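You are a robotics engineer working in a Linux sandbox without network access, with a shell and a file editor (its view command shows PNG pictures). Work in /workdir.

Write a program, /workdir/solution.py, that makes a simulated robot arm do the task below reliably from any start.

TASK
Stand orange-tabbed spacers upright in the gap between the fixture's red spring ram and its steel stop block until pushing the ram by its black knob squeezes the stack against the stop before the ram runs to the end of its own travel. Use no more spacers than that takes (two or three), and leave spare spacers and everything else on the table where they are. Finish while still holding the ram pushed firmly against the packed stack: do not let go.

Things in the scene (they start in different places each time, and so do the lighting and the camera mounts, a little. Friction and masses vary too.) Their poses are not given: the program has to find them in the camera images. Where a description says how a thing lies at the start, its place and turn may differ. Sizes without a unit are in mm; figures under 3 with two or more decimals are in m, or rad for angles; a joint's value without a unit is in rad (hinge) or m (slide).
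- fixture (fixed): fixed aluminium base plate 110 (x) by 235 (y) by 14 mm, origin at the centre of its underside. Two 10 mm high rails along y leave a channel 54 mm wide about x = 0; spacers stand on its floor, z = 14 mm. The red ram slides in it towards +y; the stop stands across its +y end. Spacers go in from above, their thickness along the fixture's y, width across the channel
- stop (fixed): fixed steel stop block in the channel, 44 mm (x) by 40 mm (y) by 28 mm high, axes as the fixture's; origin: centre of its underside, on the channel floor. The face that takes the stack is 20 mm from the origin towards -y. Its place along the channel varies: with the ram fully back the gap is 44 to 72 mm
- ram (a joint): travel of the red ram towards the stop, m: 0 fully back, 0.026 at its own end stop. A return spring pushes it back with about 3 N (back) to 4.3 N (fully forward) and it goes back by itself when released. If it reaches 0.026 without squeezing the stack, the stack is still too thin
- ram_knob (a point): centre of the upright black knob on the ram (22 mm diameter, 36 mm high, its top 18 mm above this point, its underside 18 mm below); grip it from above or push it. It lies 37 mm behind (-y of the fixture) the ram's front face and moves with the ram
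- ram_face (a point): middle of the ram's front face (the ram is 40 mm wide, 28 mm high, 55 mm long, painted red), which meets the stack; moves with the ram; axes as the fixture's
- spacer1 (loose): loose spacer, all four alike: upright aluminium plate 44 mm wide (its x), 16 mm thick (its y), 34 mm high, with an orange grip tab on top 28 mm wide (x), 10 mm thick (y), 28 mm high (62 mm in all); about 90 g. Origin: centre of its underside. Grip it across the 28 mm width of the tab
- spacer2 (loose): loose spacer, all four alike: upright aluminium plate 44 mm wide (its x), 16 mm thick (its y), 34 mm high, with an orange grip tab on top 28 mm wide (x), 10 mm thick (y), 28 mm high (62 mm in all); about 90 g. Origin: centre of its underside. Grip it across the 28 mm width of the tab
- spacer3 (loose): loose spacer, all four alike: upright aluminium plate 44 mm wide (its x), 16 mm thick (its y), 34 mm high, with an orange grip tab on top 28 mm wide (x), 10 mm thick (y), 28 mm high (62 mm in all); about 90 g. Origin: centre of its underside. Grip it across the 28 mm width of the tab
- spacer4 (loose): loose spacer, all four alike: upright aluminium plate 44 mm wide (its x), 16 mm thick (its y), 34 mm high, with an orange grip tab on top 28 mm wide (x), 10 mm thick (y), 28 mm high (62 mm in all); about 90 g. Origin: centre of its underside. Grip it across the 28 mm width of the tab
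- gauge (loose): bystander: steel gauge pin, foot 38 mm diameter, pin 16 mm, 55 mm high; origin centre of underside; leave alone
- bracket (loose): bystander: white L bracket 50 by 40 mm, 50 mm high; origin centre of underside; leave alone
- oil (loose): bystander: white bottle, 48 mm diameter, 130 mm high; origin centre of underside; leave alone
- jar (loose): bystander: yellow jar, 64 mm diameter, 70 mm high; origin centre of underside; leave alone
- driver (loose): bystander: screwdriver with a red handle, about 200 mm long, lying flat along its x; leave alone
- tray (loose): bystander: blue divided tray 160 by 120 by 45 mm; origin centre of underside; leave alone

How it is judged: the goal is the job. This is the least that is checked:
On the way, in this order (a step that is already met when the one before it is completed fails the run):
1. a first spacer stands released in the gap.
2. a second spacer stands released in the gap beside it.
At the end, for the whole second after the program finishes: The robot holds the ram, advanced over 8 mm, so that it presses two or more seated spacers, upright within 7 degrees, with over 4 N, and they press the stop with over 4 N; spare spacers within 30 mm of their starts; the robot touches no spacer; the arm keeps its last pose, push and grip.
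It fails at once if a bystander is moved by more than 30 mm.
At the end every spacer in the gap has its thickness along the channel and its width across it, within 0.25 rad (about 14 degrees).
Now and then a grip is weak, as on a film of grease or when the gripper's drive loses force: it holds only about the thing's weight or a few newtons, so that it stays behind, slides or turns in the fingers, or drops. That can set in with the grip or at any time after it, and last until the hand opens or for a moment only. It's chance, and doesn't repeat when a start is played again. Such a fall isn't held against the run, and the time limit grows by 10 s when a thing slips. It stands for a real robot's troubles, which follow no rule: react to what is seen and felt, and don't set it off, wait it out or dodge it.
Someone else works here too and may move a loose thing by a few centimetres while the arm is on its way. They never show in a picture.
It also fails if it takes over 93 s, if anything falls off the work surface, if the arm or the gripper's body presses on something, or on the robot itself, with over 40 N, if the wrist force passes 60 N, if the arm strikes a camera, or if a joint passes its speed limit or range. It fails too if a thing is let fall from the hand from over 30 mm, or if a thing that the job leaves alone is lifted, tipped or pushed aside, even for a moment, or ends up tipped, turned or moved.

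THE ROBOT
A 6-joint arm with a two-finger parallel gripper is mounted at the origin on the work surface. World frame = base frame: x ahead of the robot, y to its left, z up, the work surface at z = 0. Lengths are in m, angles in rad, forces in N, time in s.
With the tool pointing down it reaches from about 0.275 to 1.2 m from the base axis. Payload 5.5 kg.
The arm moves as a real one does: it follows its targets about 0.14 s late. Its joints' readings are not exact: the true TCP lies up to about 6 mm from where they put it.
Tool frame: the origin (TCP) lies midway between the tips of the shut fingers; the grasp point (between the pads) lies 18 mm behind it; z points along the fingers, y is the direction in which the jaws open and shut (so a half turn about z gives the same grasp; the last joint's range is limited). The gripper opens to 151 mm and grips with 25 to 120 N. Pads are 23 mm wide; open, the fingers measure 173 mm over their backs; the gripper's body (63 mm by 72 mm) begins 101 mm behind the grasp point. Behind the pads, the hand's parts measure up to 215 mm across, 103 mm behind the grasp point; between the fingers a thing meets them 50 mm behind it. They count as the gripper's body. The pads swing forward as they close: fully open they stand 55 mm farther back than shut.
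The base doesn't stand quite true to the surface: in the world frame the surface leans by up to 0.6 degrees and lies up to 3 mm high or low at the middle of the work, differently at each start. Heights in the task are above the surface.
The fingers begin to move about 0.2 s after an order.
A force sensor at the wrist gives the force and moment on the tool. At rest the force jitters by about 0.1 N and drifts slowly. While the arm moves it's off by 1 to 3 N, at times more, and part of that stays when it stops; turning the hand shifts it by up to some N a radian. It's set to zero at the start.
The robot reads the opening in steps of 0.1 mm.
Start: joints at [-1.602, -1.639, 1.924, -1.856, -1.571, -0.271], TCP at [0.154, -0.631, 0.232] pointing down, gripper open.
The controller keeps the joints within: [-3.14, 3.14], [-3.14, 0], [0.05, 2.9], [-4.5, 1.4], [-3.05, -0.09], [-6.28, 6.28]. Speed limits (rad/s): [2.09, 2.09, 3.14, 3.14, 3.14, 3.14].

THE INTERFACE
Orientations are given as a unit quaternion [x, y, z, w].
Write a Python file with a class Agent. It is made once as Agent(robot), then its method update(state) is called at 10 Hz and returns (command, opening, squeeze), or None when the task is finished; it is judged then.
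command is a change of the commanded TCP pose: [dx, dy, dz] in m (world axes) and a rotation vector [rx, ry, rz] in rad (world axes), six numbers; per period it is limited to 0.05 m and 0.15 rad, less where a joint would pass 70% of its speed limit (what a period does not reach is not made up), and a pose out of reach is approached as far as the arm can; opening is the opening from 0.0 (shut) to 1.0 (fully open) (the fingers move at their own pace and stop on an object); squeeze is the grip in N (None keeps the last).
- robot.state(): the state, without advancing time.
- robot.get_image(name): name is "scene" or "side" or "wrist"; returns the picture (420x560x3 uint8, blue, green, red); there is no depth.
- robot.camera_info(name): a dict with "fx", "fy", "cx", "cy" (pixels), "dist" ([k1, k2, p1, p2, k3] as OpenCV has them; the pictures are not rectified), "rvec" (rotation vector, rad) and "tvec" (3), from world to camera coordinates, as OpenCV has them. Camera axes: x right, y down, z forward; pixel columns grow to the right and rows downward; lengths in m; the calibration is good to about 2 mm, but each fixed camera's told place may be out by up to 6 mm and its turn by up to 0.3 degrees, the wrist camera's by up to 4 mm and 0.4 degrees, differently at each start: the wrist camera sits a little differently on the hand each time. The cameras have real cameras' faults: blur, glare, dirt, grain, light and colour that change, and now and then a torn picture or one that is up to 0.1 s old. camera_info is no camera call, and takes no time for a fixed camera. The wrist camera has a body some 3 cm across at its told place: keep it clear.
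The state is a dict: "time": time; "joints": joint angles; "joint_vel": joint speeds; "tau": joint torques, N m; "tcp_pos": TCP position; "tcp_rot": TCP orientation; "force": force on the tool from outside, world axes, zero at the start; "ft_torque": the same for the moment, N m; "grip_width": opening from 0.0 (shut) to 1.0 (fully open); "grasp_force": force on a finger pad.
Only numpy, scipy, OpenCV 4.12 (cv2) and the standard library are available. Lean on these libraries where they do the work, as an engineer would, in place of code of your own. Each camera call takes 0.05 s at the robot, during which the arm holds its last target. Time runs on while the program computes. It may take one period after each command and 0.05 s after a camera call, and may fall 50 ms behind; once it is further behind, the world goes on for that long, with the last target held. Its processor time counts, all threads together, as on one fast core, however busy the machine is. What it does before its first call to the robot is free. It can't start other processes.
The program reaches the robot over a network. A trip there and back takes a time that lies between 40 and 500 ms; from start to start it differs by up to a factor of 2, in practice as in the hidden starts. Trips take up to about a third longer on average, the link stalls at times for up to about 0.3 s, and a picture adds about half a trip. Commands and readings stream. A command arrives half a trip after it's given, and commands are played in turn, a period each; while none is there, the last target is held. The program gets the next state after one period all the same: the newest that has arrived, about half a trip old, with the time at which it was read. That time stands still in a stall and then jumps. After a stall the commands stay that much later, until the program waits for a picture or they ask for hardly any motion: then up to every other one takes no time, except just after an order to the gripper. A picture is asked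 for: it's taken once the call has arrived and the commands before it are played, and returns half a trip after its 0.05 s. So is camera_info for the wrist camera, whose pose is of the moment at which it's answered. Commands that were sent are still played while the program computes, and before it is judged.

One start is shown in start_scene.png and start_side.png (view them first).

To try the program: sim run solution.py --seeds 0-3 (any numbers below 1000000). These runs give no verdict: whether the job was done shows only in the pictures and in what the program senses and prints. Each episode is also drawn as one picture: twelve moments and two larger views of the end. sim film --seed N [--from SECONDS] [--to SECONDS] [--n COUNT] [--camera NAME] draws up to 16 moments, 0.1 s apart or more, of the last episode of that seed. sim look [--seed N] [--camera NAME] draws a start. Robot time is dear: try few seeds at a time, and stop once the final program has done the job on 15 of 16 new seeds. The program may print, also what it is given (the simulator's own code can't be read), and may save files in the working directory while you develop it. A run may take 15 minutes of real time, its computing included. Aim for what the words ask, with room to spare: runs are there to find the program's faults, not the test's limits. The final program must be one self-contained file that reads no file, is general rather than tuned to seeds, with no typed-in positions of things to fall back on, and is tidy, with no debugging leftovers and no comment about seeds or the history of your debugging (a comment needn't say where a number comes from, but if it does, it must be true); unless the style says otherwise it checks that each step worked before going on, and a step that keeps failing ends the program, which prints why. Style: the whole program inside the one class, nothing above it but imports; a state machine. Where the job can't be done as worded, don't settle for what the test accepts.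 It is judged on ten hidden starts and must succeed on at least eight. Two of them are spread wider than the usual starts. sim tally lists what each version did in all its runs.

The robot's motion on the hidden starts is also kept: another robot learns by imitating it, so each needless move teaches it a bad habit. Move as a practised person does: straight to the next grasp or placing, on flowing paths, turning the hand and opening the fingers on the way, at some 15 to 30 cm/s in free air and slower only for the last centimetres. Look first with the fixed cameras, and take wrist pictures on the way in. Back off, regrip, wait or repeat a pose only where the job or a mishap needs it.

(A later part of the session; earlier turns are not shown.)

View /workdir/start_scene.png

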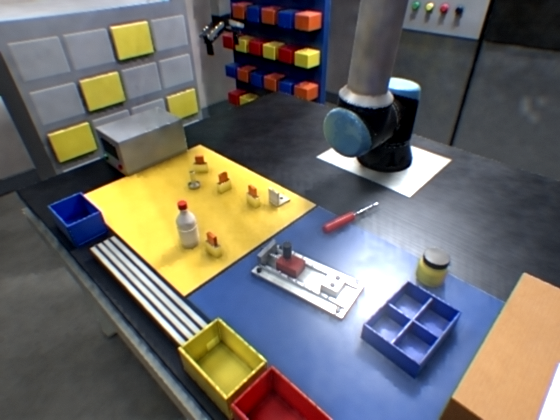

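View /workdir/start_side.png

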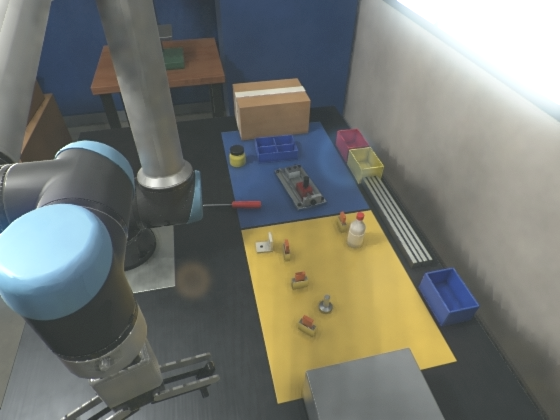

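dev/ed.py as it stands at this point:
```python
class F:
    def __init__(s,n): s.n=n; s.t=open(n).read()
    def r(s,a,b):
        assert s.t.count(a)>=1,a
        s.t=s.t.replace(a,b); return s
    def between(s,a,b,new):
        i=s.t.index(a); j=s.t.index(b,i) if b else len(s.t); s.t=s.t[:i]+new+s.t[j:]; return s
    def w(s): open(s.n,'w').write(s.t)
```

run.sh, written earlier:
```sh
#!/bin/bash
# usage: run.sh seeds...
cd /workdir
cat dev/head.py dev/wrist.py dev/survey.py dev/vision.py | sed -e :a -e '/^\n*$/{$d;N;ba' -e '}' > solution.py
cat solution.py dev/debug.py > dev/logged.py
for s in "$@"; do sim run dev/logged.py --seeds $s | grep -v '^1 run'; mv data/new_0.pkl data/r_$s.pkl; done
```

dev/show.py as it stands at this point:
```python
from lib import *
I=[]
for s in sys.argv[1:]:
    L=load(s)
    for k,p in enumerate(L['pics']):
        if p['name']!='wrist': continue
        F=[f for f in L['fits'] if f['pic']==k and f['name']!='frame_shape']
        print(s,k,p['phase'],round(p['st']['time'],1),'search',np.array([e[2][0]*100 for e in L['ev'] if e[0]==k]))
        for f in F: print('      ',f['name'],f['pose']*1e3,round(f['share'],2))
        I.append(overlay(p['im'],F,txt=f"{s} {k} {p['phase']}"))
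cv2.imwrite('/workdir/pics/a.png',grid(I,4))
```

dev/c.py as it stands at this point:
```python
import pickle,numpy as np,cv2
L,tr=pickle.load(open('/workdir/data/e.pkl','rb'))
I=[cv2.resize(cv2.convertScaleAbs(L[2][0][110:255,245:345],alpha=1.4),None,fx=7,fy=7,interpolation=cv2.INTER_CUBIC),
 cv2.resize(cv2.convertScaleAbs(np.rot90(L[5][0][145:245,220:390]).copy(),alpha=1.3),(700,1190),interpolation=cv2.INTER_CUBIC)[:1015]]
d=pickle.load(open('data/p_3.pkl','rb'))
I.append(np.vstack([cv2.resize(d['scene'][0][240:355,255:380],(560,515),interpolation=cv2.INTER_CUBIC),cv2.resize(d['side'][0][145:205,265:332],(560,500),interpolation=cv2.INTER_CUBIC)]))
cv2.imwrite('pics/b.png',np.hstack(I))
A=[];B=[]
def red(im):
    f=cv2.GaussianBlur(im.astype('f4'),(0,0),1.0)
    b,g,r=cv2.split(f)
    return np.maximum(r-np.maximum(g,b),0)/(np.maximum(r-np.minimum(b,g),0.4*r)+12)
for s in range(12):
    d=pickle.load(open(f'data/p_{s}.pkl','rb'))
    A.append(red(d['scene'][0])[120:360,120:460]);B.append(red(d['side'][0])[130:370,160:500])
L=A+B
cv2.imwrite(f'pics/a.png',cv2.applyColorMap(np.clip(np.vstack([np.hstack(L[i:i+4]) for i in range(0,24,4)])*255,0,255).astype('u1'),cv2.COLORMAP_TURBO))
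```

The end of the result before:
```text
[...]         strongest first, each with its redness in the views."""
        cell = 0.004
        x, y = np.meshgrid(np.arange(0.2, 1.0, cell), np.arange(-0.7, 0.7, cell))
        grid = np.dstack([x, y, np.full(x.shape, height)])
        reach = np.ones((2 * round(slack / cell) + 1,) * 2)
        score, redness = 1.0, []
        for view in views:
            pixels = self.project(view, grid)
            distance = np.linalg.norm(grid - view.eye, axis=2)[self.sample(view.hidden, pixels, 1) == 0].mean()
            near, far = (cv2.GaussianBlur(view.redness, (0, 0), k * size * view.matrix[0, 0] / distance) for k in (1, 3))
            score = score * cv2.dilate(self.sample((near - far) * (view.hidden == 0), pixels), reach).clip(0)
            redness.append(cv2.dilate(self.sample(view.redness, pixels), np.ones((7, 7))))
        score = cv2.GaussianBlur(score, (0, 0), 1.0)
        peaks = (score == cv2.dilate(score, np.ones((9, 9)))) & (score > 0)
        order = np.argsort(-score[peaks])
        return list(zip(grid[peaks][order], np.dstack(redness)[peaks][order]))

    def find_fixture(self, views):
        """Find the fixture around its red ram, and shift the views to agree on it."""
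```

```bash
cd /workdir/dev; python3 - <<'E'
from ed import F
F('head.py').r("slow = 0.010 if self.squeeze","slow = 0.008 if self.squeeze").w()
F('wrist.py').r("""        if score < 0.3:
            return False
        self.stack[-1], _ = self.refine([view], self.spacer_shape, pose, (0.002, 0.002, 0, 0, 0, 0.05, 0), (1.5, 1.5))
        return True
""","""        pose, share = self.refine([view], self.spacer_shape, pose, (0.002, 0.002, 0, 0, 0, 0.05, 0), (1.5, 1.5))
        if score < (0.2 if share > 0.55 else 0.3):
            return False
        self.stack[-1] = pose
        return True
""").w()
E
./run.sh; cd ..; grep -n -i "seed\|debug\|pickle\|open(" solution.py; python3 -m pyflakes solution.py 2>&1 | head; sim run solution.py --seeds 100-103
```

```text
seed 100: ran (50.34 s, 1.21 s of it while the program computed)
  peaks (forces smoothed over 0.04 s; joint_speed as a share of its limit): {'wrist_N': 20.95, 'joint_speed': 0.28}
  printed:
    6.7 s: the grip is weak; next: regrip.
    27.1 s: the spacer met something above the channel floor; next: carry.
    Done: 3 spacers squeezed, ram at 13.2 mm, pushed with 20 N.
seed 101: ran (38.54 s, 0.62 s of it while the program computed)
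  peaks (forces smoothed over 0.04 s; joint_speed as a share of its limit): {'wrist_N': 24.76, 'joint_speed': 0.32}
  printed:
    26.1 s: the grip is weak; next: regrip.
    Done: 3 spacers squeezed, ram at 22.4 mm, pushed with 22 N.
seed 102: ran (27.56 s, 0.71 s of it while the program computed)
  peaks (forces smoothed over 0.04 s; joint_speed as a share of its limit): {'wrist_N': 21.94, 'joint_speed': 0.45}; upsets: ['spacer1 was moved 26 mm at 3.8 s']
  printed:
    Done: 2 spacers squeezed, ram at 14.7 mm, pushed with 20 N.
seed 103: ran (26.17 s, 1.1 s of it while the program computed)
  peaks (forces smoothed over 0.04 s; joint_speed as a share of its limit): {'wrist_N': 20.34, 'joint_speed': 0.34}; upsets: ['spacer1 was moved 18 mm at 3.4 s']
  printed:
    Done: 2 spacers squeezed, ram at 15.5 mm, pushed with 20 N.
seed 100 drawn, picture: /workdir/pics/film_51_100.png
seed 101 drawn, picture: /workdir/pics/film_51_101.png
seed 102 drawn, picture: /workdir/pics/film_51_102.png
seed 103 drawn, picture: /workdir/pics/film_51_103.png
4 run
```

View /workdir/pics/film_51_100.png

```bash
cd /workdir; sim film --seed 100 --from 21 --to 36 --n 16 --camera scene
```

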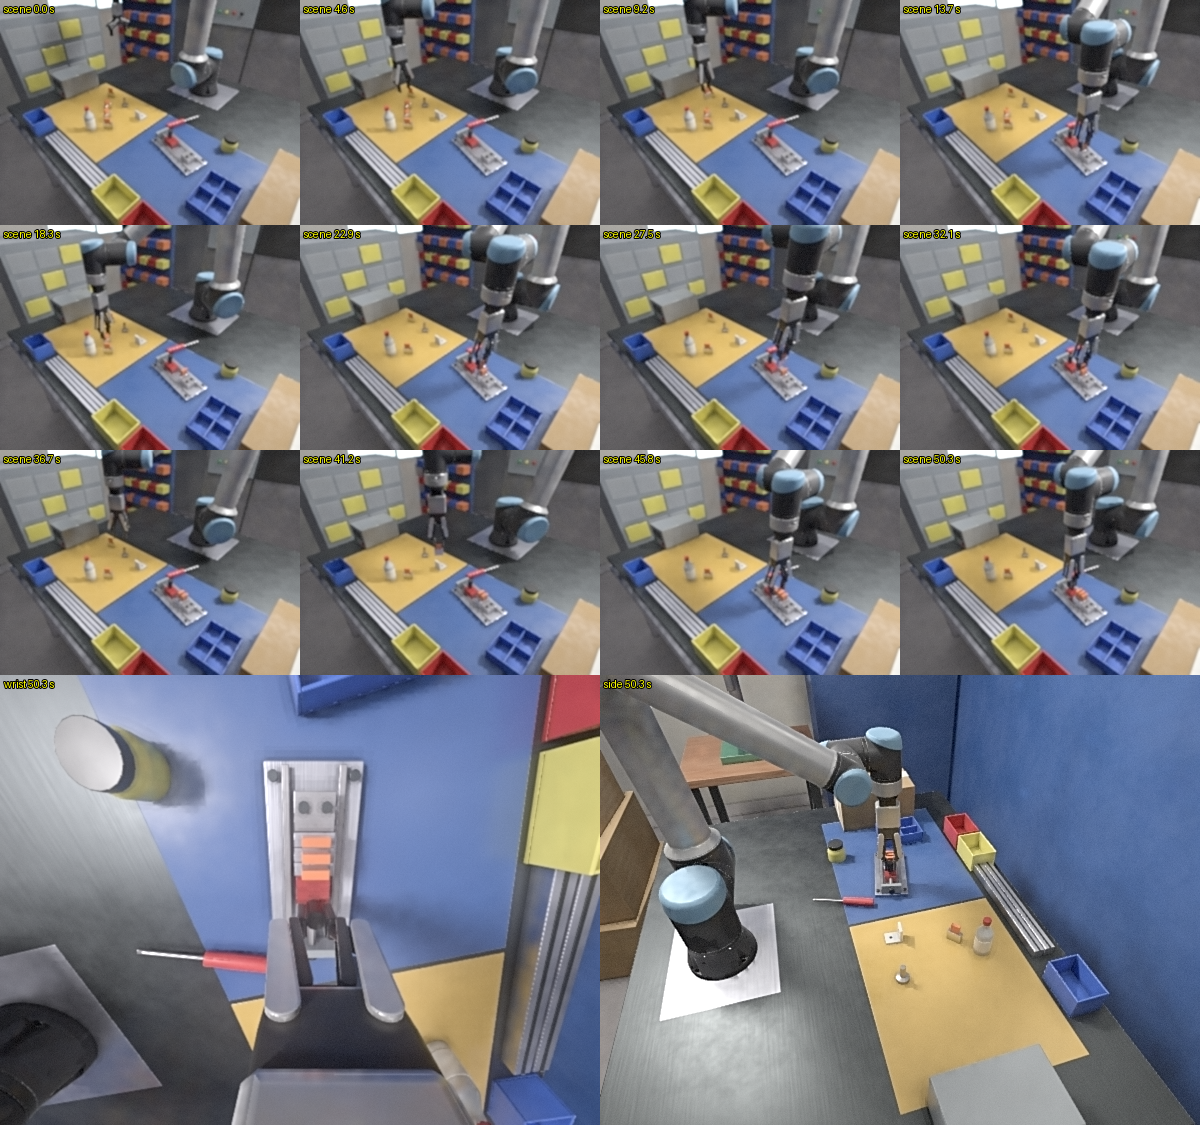

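```text
picture: /workdir/pics/part_3_100.png
```

```bash
cd /workdir; sim film --seed 100 --from 21.5 --to 29 --n 16 --camera wrist
```

```bash
cd /workdir; cat dev/tr.py dev/sum.py dev/debug.py | head -120
```

```text
picture: /workdir/pics/part_4_100.png
```

```text
from lib import *
L=load(sys.argv[1]);a,b=map(float,sys.argv[2:4])
for r in L['tr']:
    s=r['st']
    if a<=s['time']<=b: print(f"{s['time']:.2f} {r['phase']:9s}",s['tcp_pos']*1e3,(r['target'][:3]-s['tcp_pos'])*1e3,'F',s['force'],f"w {s['grip_width']*151:.1f} g {s['grasp_force']:.1f} op {r['op']*1e3:.0f}")
from lib import *
np.set_printoptions(precision=1)
for sd in sys.argv[1:]:
    L=load(sd);T=L['tr'];print('==',sd)
    segs=[(k,list(g)) for k,g in itertools.groupby(T,lambda r:r['phase'])];gz=None
    for k,g in segs:
        F=np.array([r['st']['force'] for r in g]);m=np.linalg.norm(F,axis=1).max();t=g[0]['st']['time']
        if k=='grasp': gz=g[-1]['st']['tcp_pos'][2]
        if k in('insert','grasp') : print(f"  {k} t{t:.1f} maxF {m:.0f} z {g[-1]['st']['tcp_pos'][2]*1e3:.1f} dz {(g[-1]['st']['tcp_pos'][2]-gz)*1e3-14:.1f} w {g[-1]['st']['grip_width']*151:.1f}",end=';' if k=='grasp' else '\n')
    for k,p in enumerate(L['pics']):
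        if p['name']!='wrist':continue
        F=[f for f in L['fits'] if f['pic']==k and f['name'] in('spacer_shape','fixture_shape')]
        print('   ',k,p['phase'],np.array([e[2][0]*100 for e in L['ev'] if e[0]==k][:6]).round(),*[f"{(f['pose'][:6]*1e3).round(1).tolist()} {f['share']:.2f}" for f in F[-3:]])


import pickle, time, copy
class Base(Agent): pass
class Agent(Base):
    def __init__(s, robot):
        np.set_printoptions(precision=1, suppress=True, linewidth=200)
        s.L=dict(pics=[],tr=[],fits=[],ev=[]); L=s.L
        class R:
            def state(_): return robot.state()
            def camera_info(_,n): return robot.camera_info(n)
            def get_image(_,n):
                im=robot.get_image(n)
                keep={k:copy.deepcopy(v) for k,v in vars(s).items() if k not in('robot','states','steps','L') and not k.endswith('shape') and k!='lying'}
                L['pics'].append(dict(name=n,im=im,st=robot.state(),info=None if n=='wrist' else robot.camera_info(n),agent=keep,phase=s.steps.__name__)); return im
        super().__init__(R()); s.last=None
    def refine(s,views,shape,pose,*a):
        p,q=super().refine(views,shape,pose,*a)
        nm=[k for k,v in vars(s).items() if v is shape]
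        wr=max([-1]+[k for k,x in enumerate(s.L['pics']) if x['name']=='wrist'])
        for view in views: s.L['fits'].append(dict(pic=wr if view.matrix[0,0]<300 else len(s.L['pics'])-1,shape=shape,name=nm[0] if nm else 'pads',pose=p.copy(),share=q,matrix=view.matrix,turn=view.turn,eye=view.eye,hidden=np.packbits(view.hidden)))
        return p,q
    def search(s,views,shape,*a,**k):
        p,q=super().search(views,shape,*a,**k)
        s.L['ev'].append((len(s.L['pics'])-1,p.copy(),q)); return p,q
    def update(s,st):
        try: out=super().update(st)
        except Exception:
            import traceback; traceback.print_exc(); out=None
        ph=s.steps.__name__ if s.steps else 'end'
        s.L['tr'].append(dict(st=st,phase=ph,target=s.target.copy(),op=s.opening))
        import os
        if not hasattr(s,'done'):
            s.done=dict.fromkeys(s.L,0)
        with open('/workdir/data/new_0.pkl','ab') as f:
            pickle.dump({k:s.L[k][n:] for k,n in s.done.items()},f)
        s.done={k:len(s.L[k]) for k in s.done}
        if out is None:
            print('END',round(st['time'],1),'gaps',np.array(s.gaps)*1e3,'n',len(s.stack),'F',st['force'])
        return out
```

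View /workdir/pics/part_4_100.png

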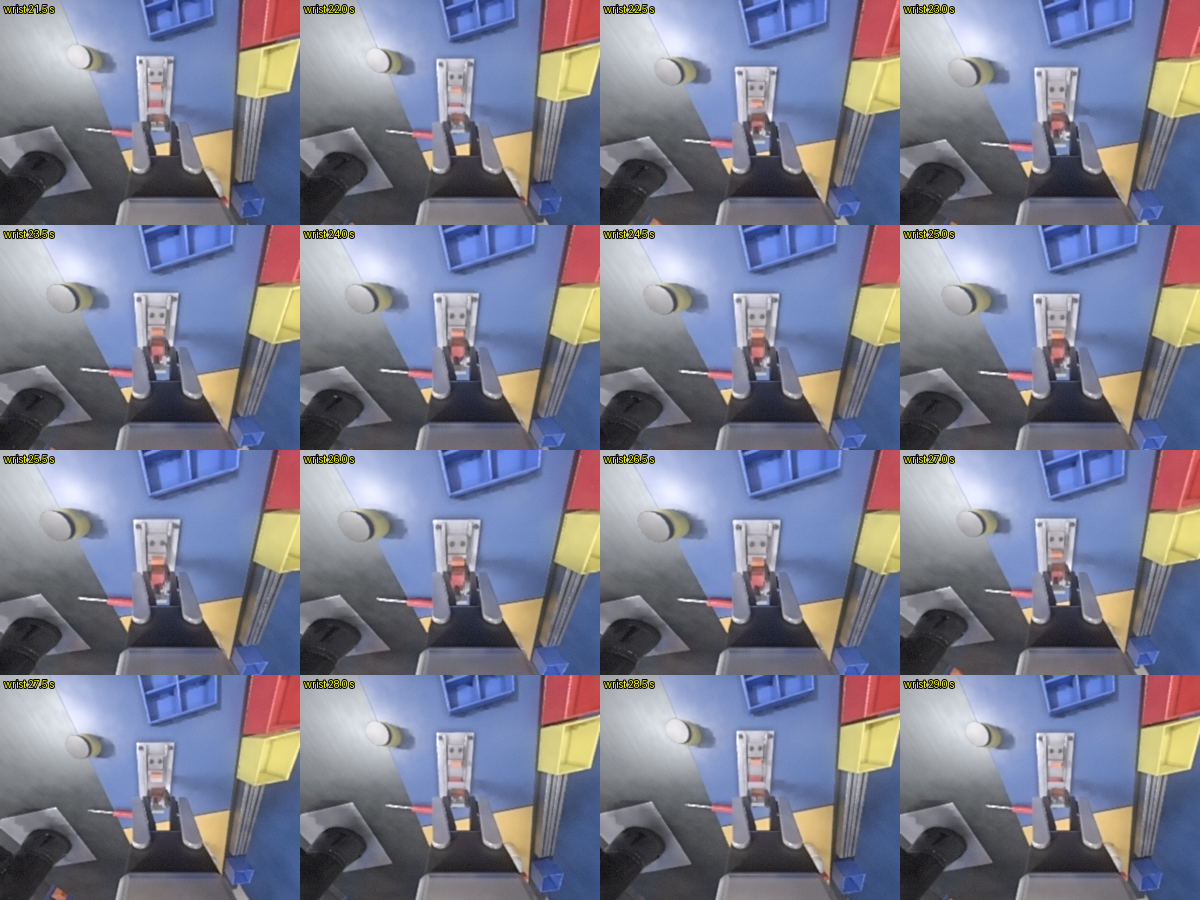

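```bash
cd /workdir; sim run solution.py --seeds 104-107
```

```text
seed 104: ran (50.98 s, 2.16 s of it while the program computed)
  peaks (forces smoothed over 0.04 s; joint_speed as a share of its limit): {'wrist_N': 22.19, 'joint_speed': 0.23}
  printed:
    34.2 s: the grip is weak; next: regrip.
    Done: 3 spacers squeezed, ram at 17.6 mm, pushed with 21 N.
seed 105: ran (27.53 s, 1.13 s of it while the program computed)
  peaks (forces smoothed over 0.04 s; joint_speed as a share of its limit): {'wrist_N': 30.47, 'joint_speed': 0.4}; upsets: ['spacer1 was moved 29 mm at 4.5 s']
  printed:
    Done: 2 spacers squeezed, ram at 18.3 mm, pushed with 21 N.
seed 106: ran (26.77 s, 0.56 s of it while the program computed)
  peaks (forces smoothed over 0.04 s; joint_speed as a share of its limit): {'wrist_N': 26.45, 'joint_speed': 0.39}
  printed:
    Done: 2 spacers squeezed, ram at 16.4 mm, pushed with 21 N.
seed 107: ran (26.8 s, 1.08 s of it while the program computed)
  peaks (forces smoothed over 0.04 s; joint_speed as a share of its limit): {'wrist_N': 21.37, 'joint_speed': 0.34}
  printed:
    Done: 2 spacers squeezed, ram at 14.7 mm, pushed with 21 N.
seed 104 drawn, picture: /workdir/pics/film_55_104.png
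seed 105 drawn, picture: /workdir/pics/film_55_105.png
seed 106 drawn, picture: /workdir/pics/film_55_106.png
seed 107 drawn, picture: /workdir/pics/film_55_107.png
4 run
```

View /workdir/pics/film_55_104.png

```bash
cd /workdir; sim run solution.py --seeds 108-111
```

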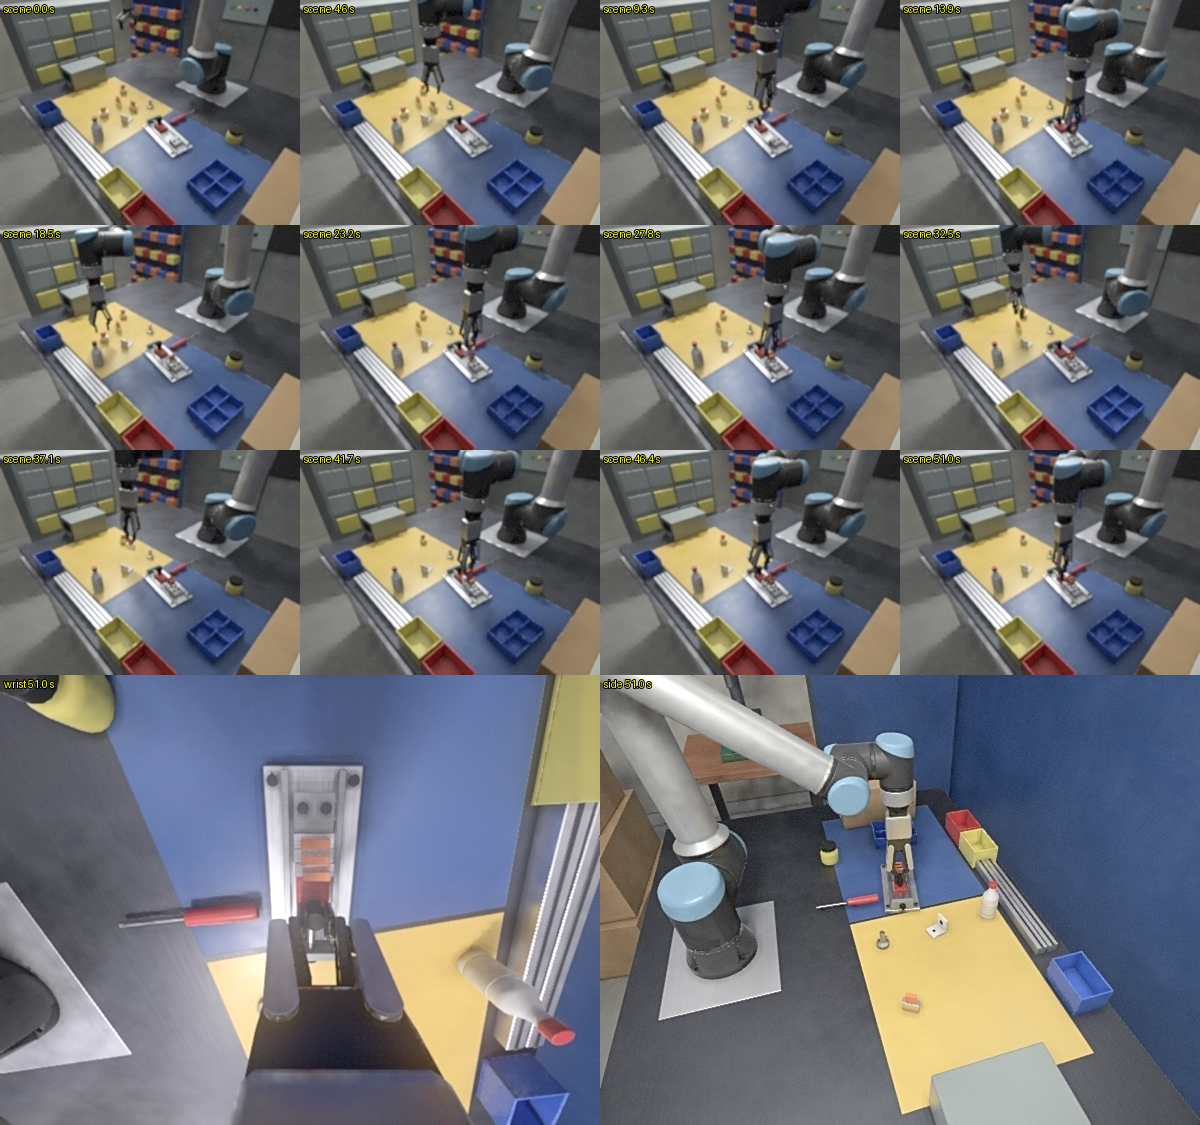

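```text
seed 108: ran (27.58 s, 0.78 s of it while the program computed)
  peaks (forces smoothed over 0.04 s; joint_speed as a share of its limit): {'wrist_N': 21.45, 'joint_speed': 0.27}; upsets: ['spacer1 was moved 27 mm at 3.2 s']
  printed:
    Done: 2 spacers squeezed, ram at 14.7 mm, pushed with 21 N.
seed 109: ran (29.86 s, 1.58 s of it while the program computed)
  peaks (forces smoothed over 0.04 s; joint_speed as a share of its limit): {'wrist_N': 20.87, 'joint_speed': 0.31}
  printed:
    7.1 s: the grip is weak; next: regrip.
    Done: 2 spacers squeezed, ram at 18.0 mm, pushed with 20 N.
seed 110: ran (40.65 s, 1.96 s of it while the program computed)
  peaks (forces smoothed over 0.04 s; joint_speed as a share of its limit): {'wrist_N': 30.05, 'joint_speed': 0.38}
  printed:
    5.3 s: the spacer has moved; next: approach.
    Done: 3 spacers squeezed, ram at 21.1 mm, pushed with 22 N.
seed 111: ran (27.07 s, 0.59 s of it while the program computed)
  peaks (forces smoothed over 0.04 s; joint_speed as a share of its limit): {'wrist_N': 22.92, 'joint_speed': 0.28}
  printed:
    Done: 2 spacers squeezed, ram at 15.8 mm, pushed with 21 N.
seed 108 drawn, picture: /workdir/pics/film_59_108.png
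seed 109 drawn, picture: /workdir/pics/film_59_109.png
seed 110 drawn, picture: /workdir/pics/film_59_110.png
seed 111 drawn, picture: /workdir/pics/film_59_111.png
4 run
```

View /workdir/pics/film_59_110.png

```bash
cd /workdir; sim film --seed 110 --from 2.5 --to 10 --n 16 --camera wrist; sim run solution.py --seeds 112-115
```

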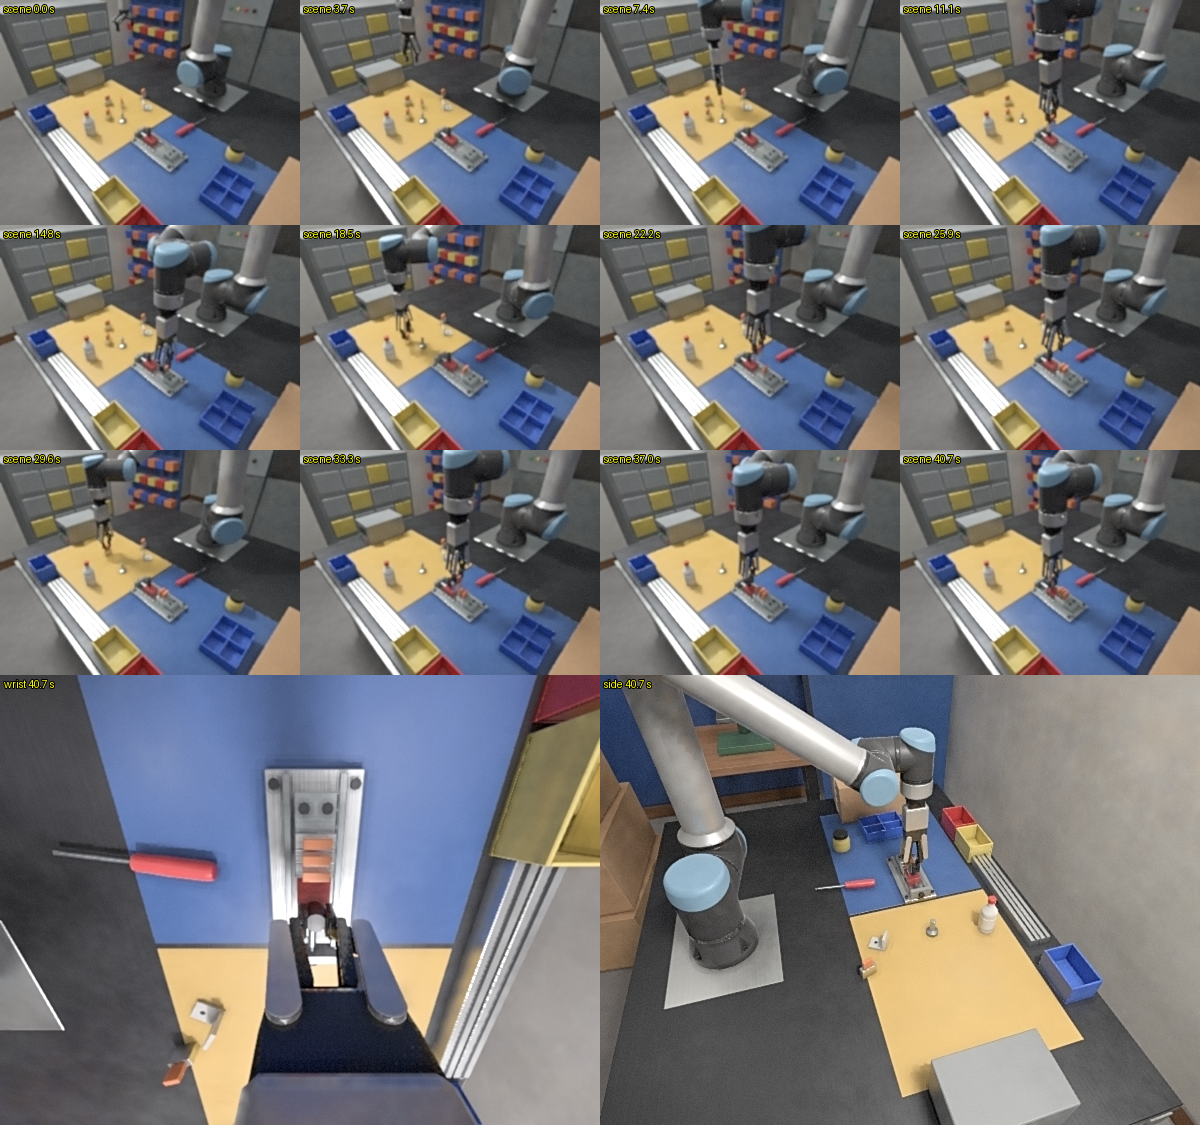

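```text
picture: /workdir/pics/part_5_110.png
seed 112: ran (37.02 s, 0.64 s of it while the program computed)
  peaks (forces smoothed over 0.04 s; joint_speed as a share of its limit): {'wrist_N': 25.63, 'joint_speed': 0.31}
  printed:
    Done: 3 spacers squeezed, ram at 17.9 mm, pushed with 21 N.
seed 113: ran (27.12 s, 0.7 s of it while the program computed)
  peaks (forces smoothed over 0.04 s; joint_speed as a share of its limit): {'wrist_N': 21.08, 'joint_speed': 0.27}
  printed:
    Done: 2 spacers squeezed, ram at 14.6 mm, pushed with 21 N.
seed 114: ran (39.43 s, 1.89 s of it while the program computed)
  peaks (forces smoothed over 0.04 s; joint_speed as a share of its limit): {'wrist_N': 21.26, 'joint_speed': 0.41}
  printed:
    26.4 s: the grip is weak; next: regrip.
    Done: 3 spacers squeezed, ram at 14.7 mm, pushed with 19 N.
seed 115: ran (24.96 s, 0.57 s of it while the program computed)
  peaks (forces smoothed over 0.04 s; joint_speed as a share of its limit): {'wrist_N': 20.09, 'joint_speed': 0.29}
  printed:
    Done: 2 spacers squeezed, ram at 15.9 mm, pushed with 20 N.
seed 112 drawn, picture: /workdir/pics/film_63_112.png
seed 113 drawn, picture: /workdir/pics/film_63_113.png
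seed 114 drawn, picture: /workdir/pics/film_63_114.png
seed 115 drawn, picture: /workdir/pics/film_63_115.png
4 run
```

```bash
cd /workdir; python3 - <<'E'
import cv2,glob,numpy as np
T=[];S=[]
for s in range(100,116):
    im=cv2.imread(glob.glob(f'pics/film_*_{s}.png')[0])
    a=cv2.resize(im[745:985,225:405],None,fx=1.2,fy=1.2,interpolation=cv2.INTER_CUBIC);cv2.putText(a,str(s),(3,18),0,.6,(0,255,0),2);T.append(a)
    b=im[790:1125,760:1130].copy();cv2.putText(b,str(s),(3,18),0,.6,(0,255,0),2);S.append(b)
cv2.imwrite('pics/a.png',np.vstack([np.hstack(T[:8]),np.hstack(T[8:])]))
cv2.imwrite('pics/b.png',np.vstack([np.hstack(S[i:i+4]) for i in range(0,16,4)]))
E
sim tally | tail -4
```

View /workdir/pics/a.png

View /workdir/pics/b.png

View /workdir/pics/part_5_110.png

```text
version 18, dev/inj.py: 1 runs, on seeds 20; peak wrist force 40 N, highest fall 56 mm, largest shift of a thing to be left alone 0 mm
version 19, dev/inj.py: 1 runs, on seeds 22; peak wrist force 24 N, highest fall 40 mm, largest shift of a thing to be left alone 0 mm
version 20, dev/logged.py: 6 runs, on seeds 30-35; peak wrist force 42 N, highest fall 0 mm, largest shift of a thing to be left alone 0 mm
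version 21, solution.py as it stands: 16 runs, on seeds 100-115; peak wrist force 30 N, highest fall 1 mm, largest shift of a thing to be left alone 0 mm
```

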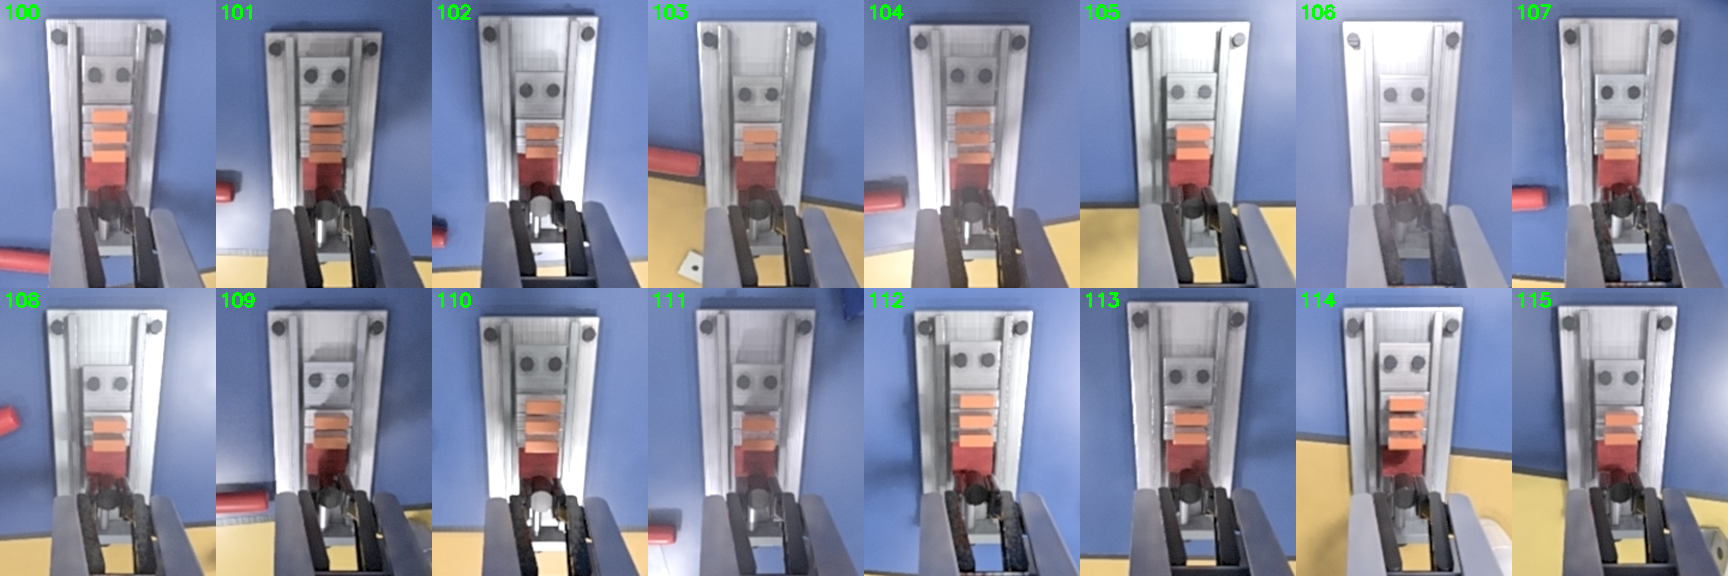

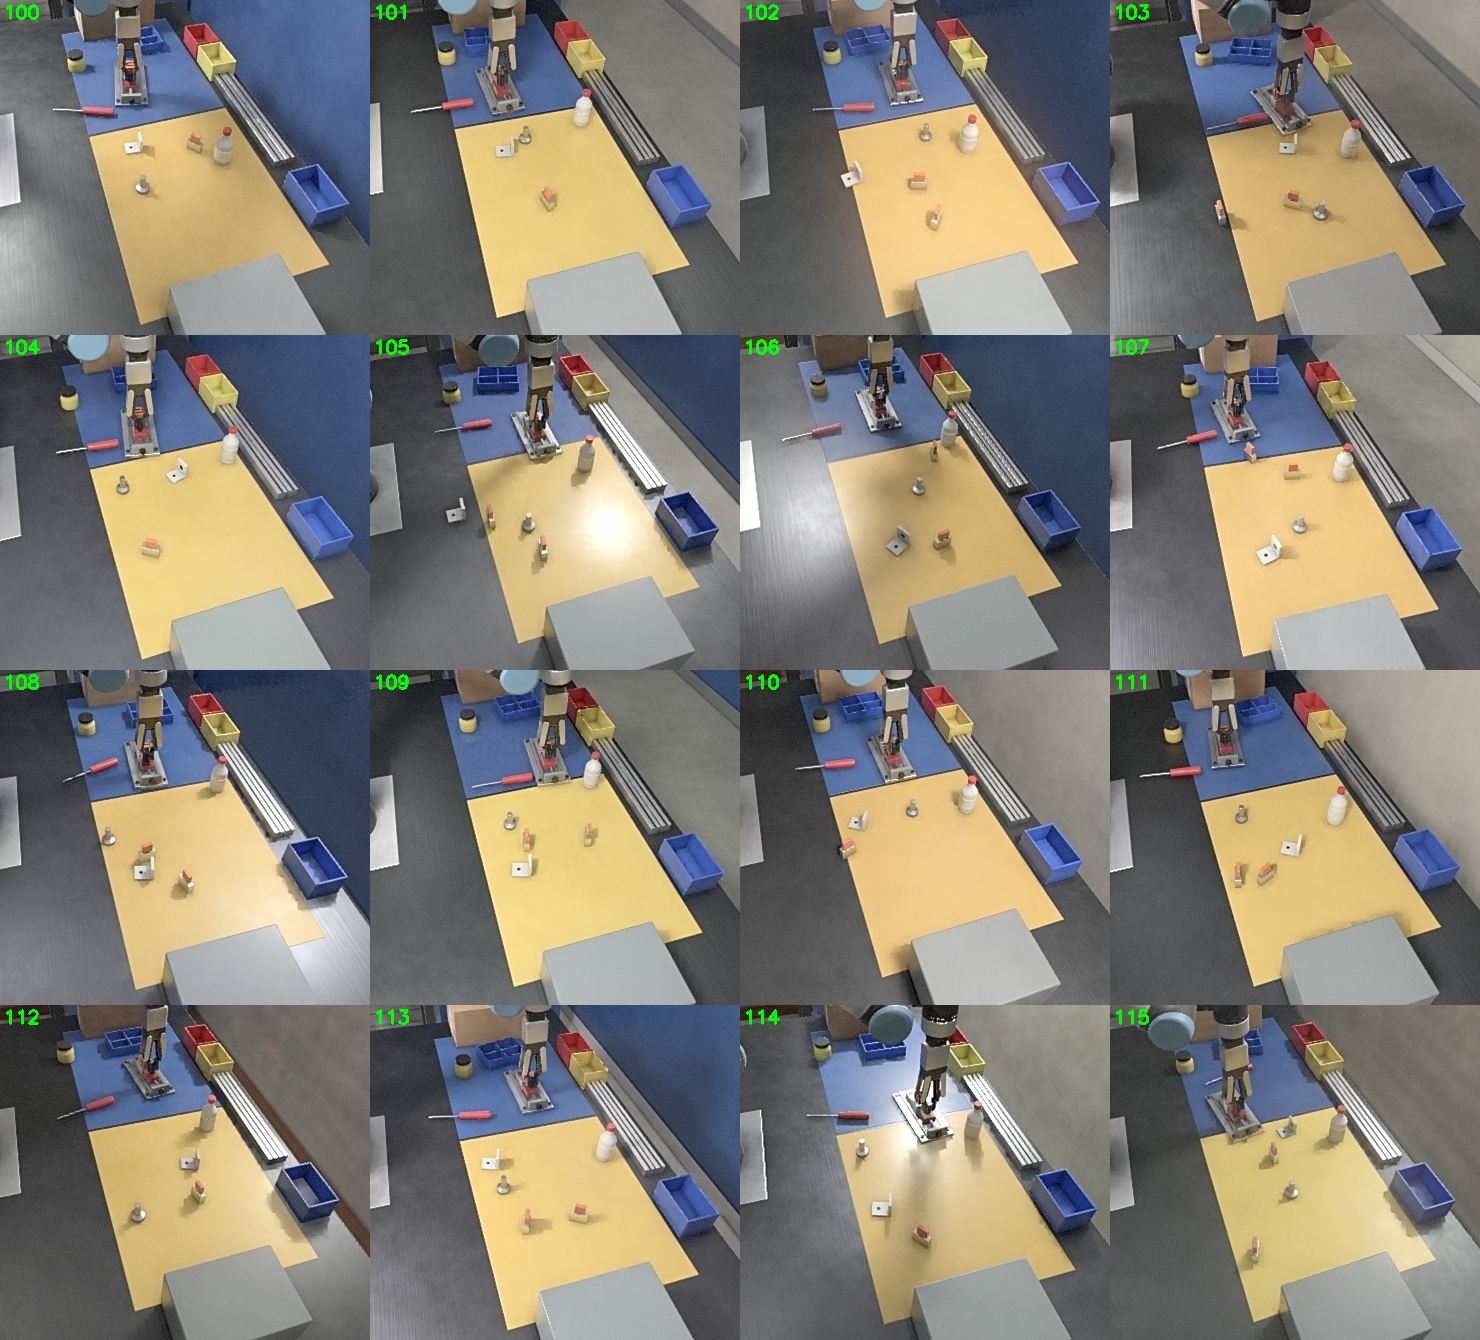

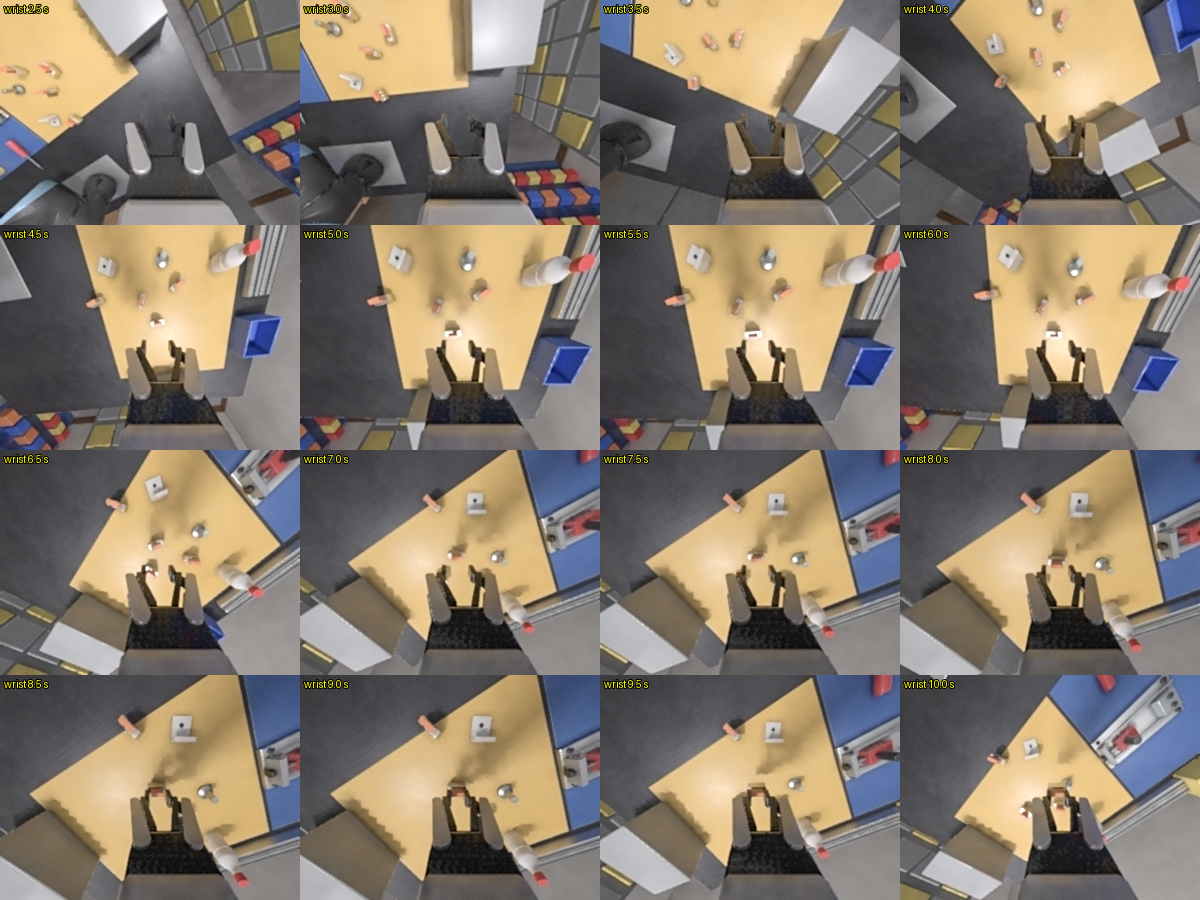

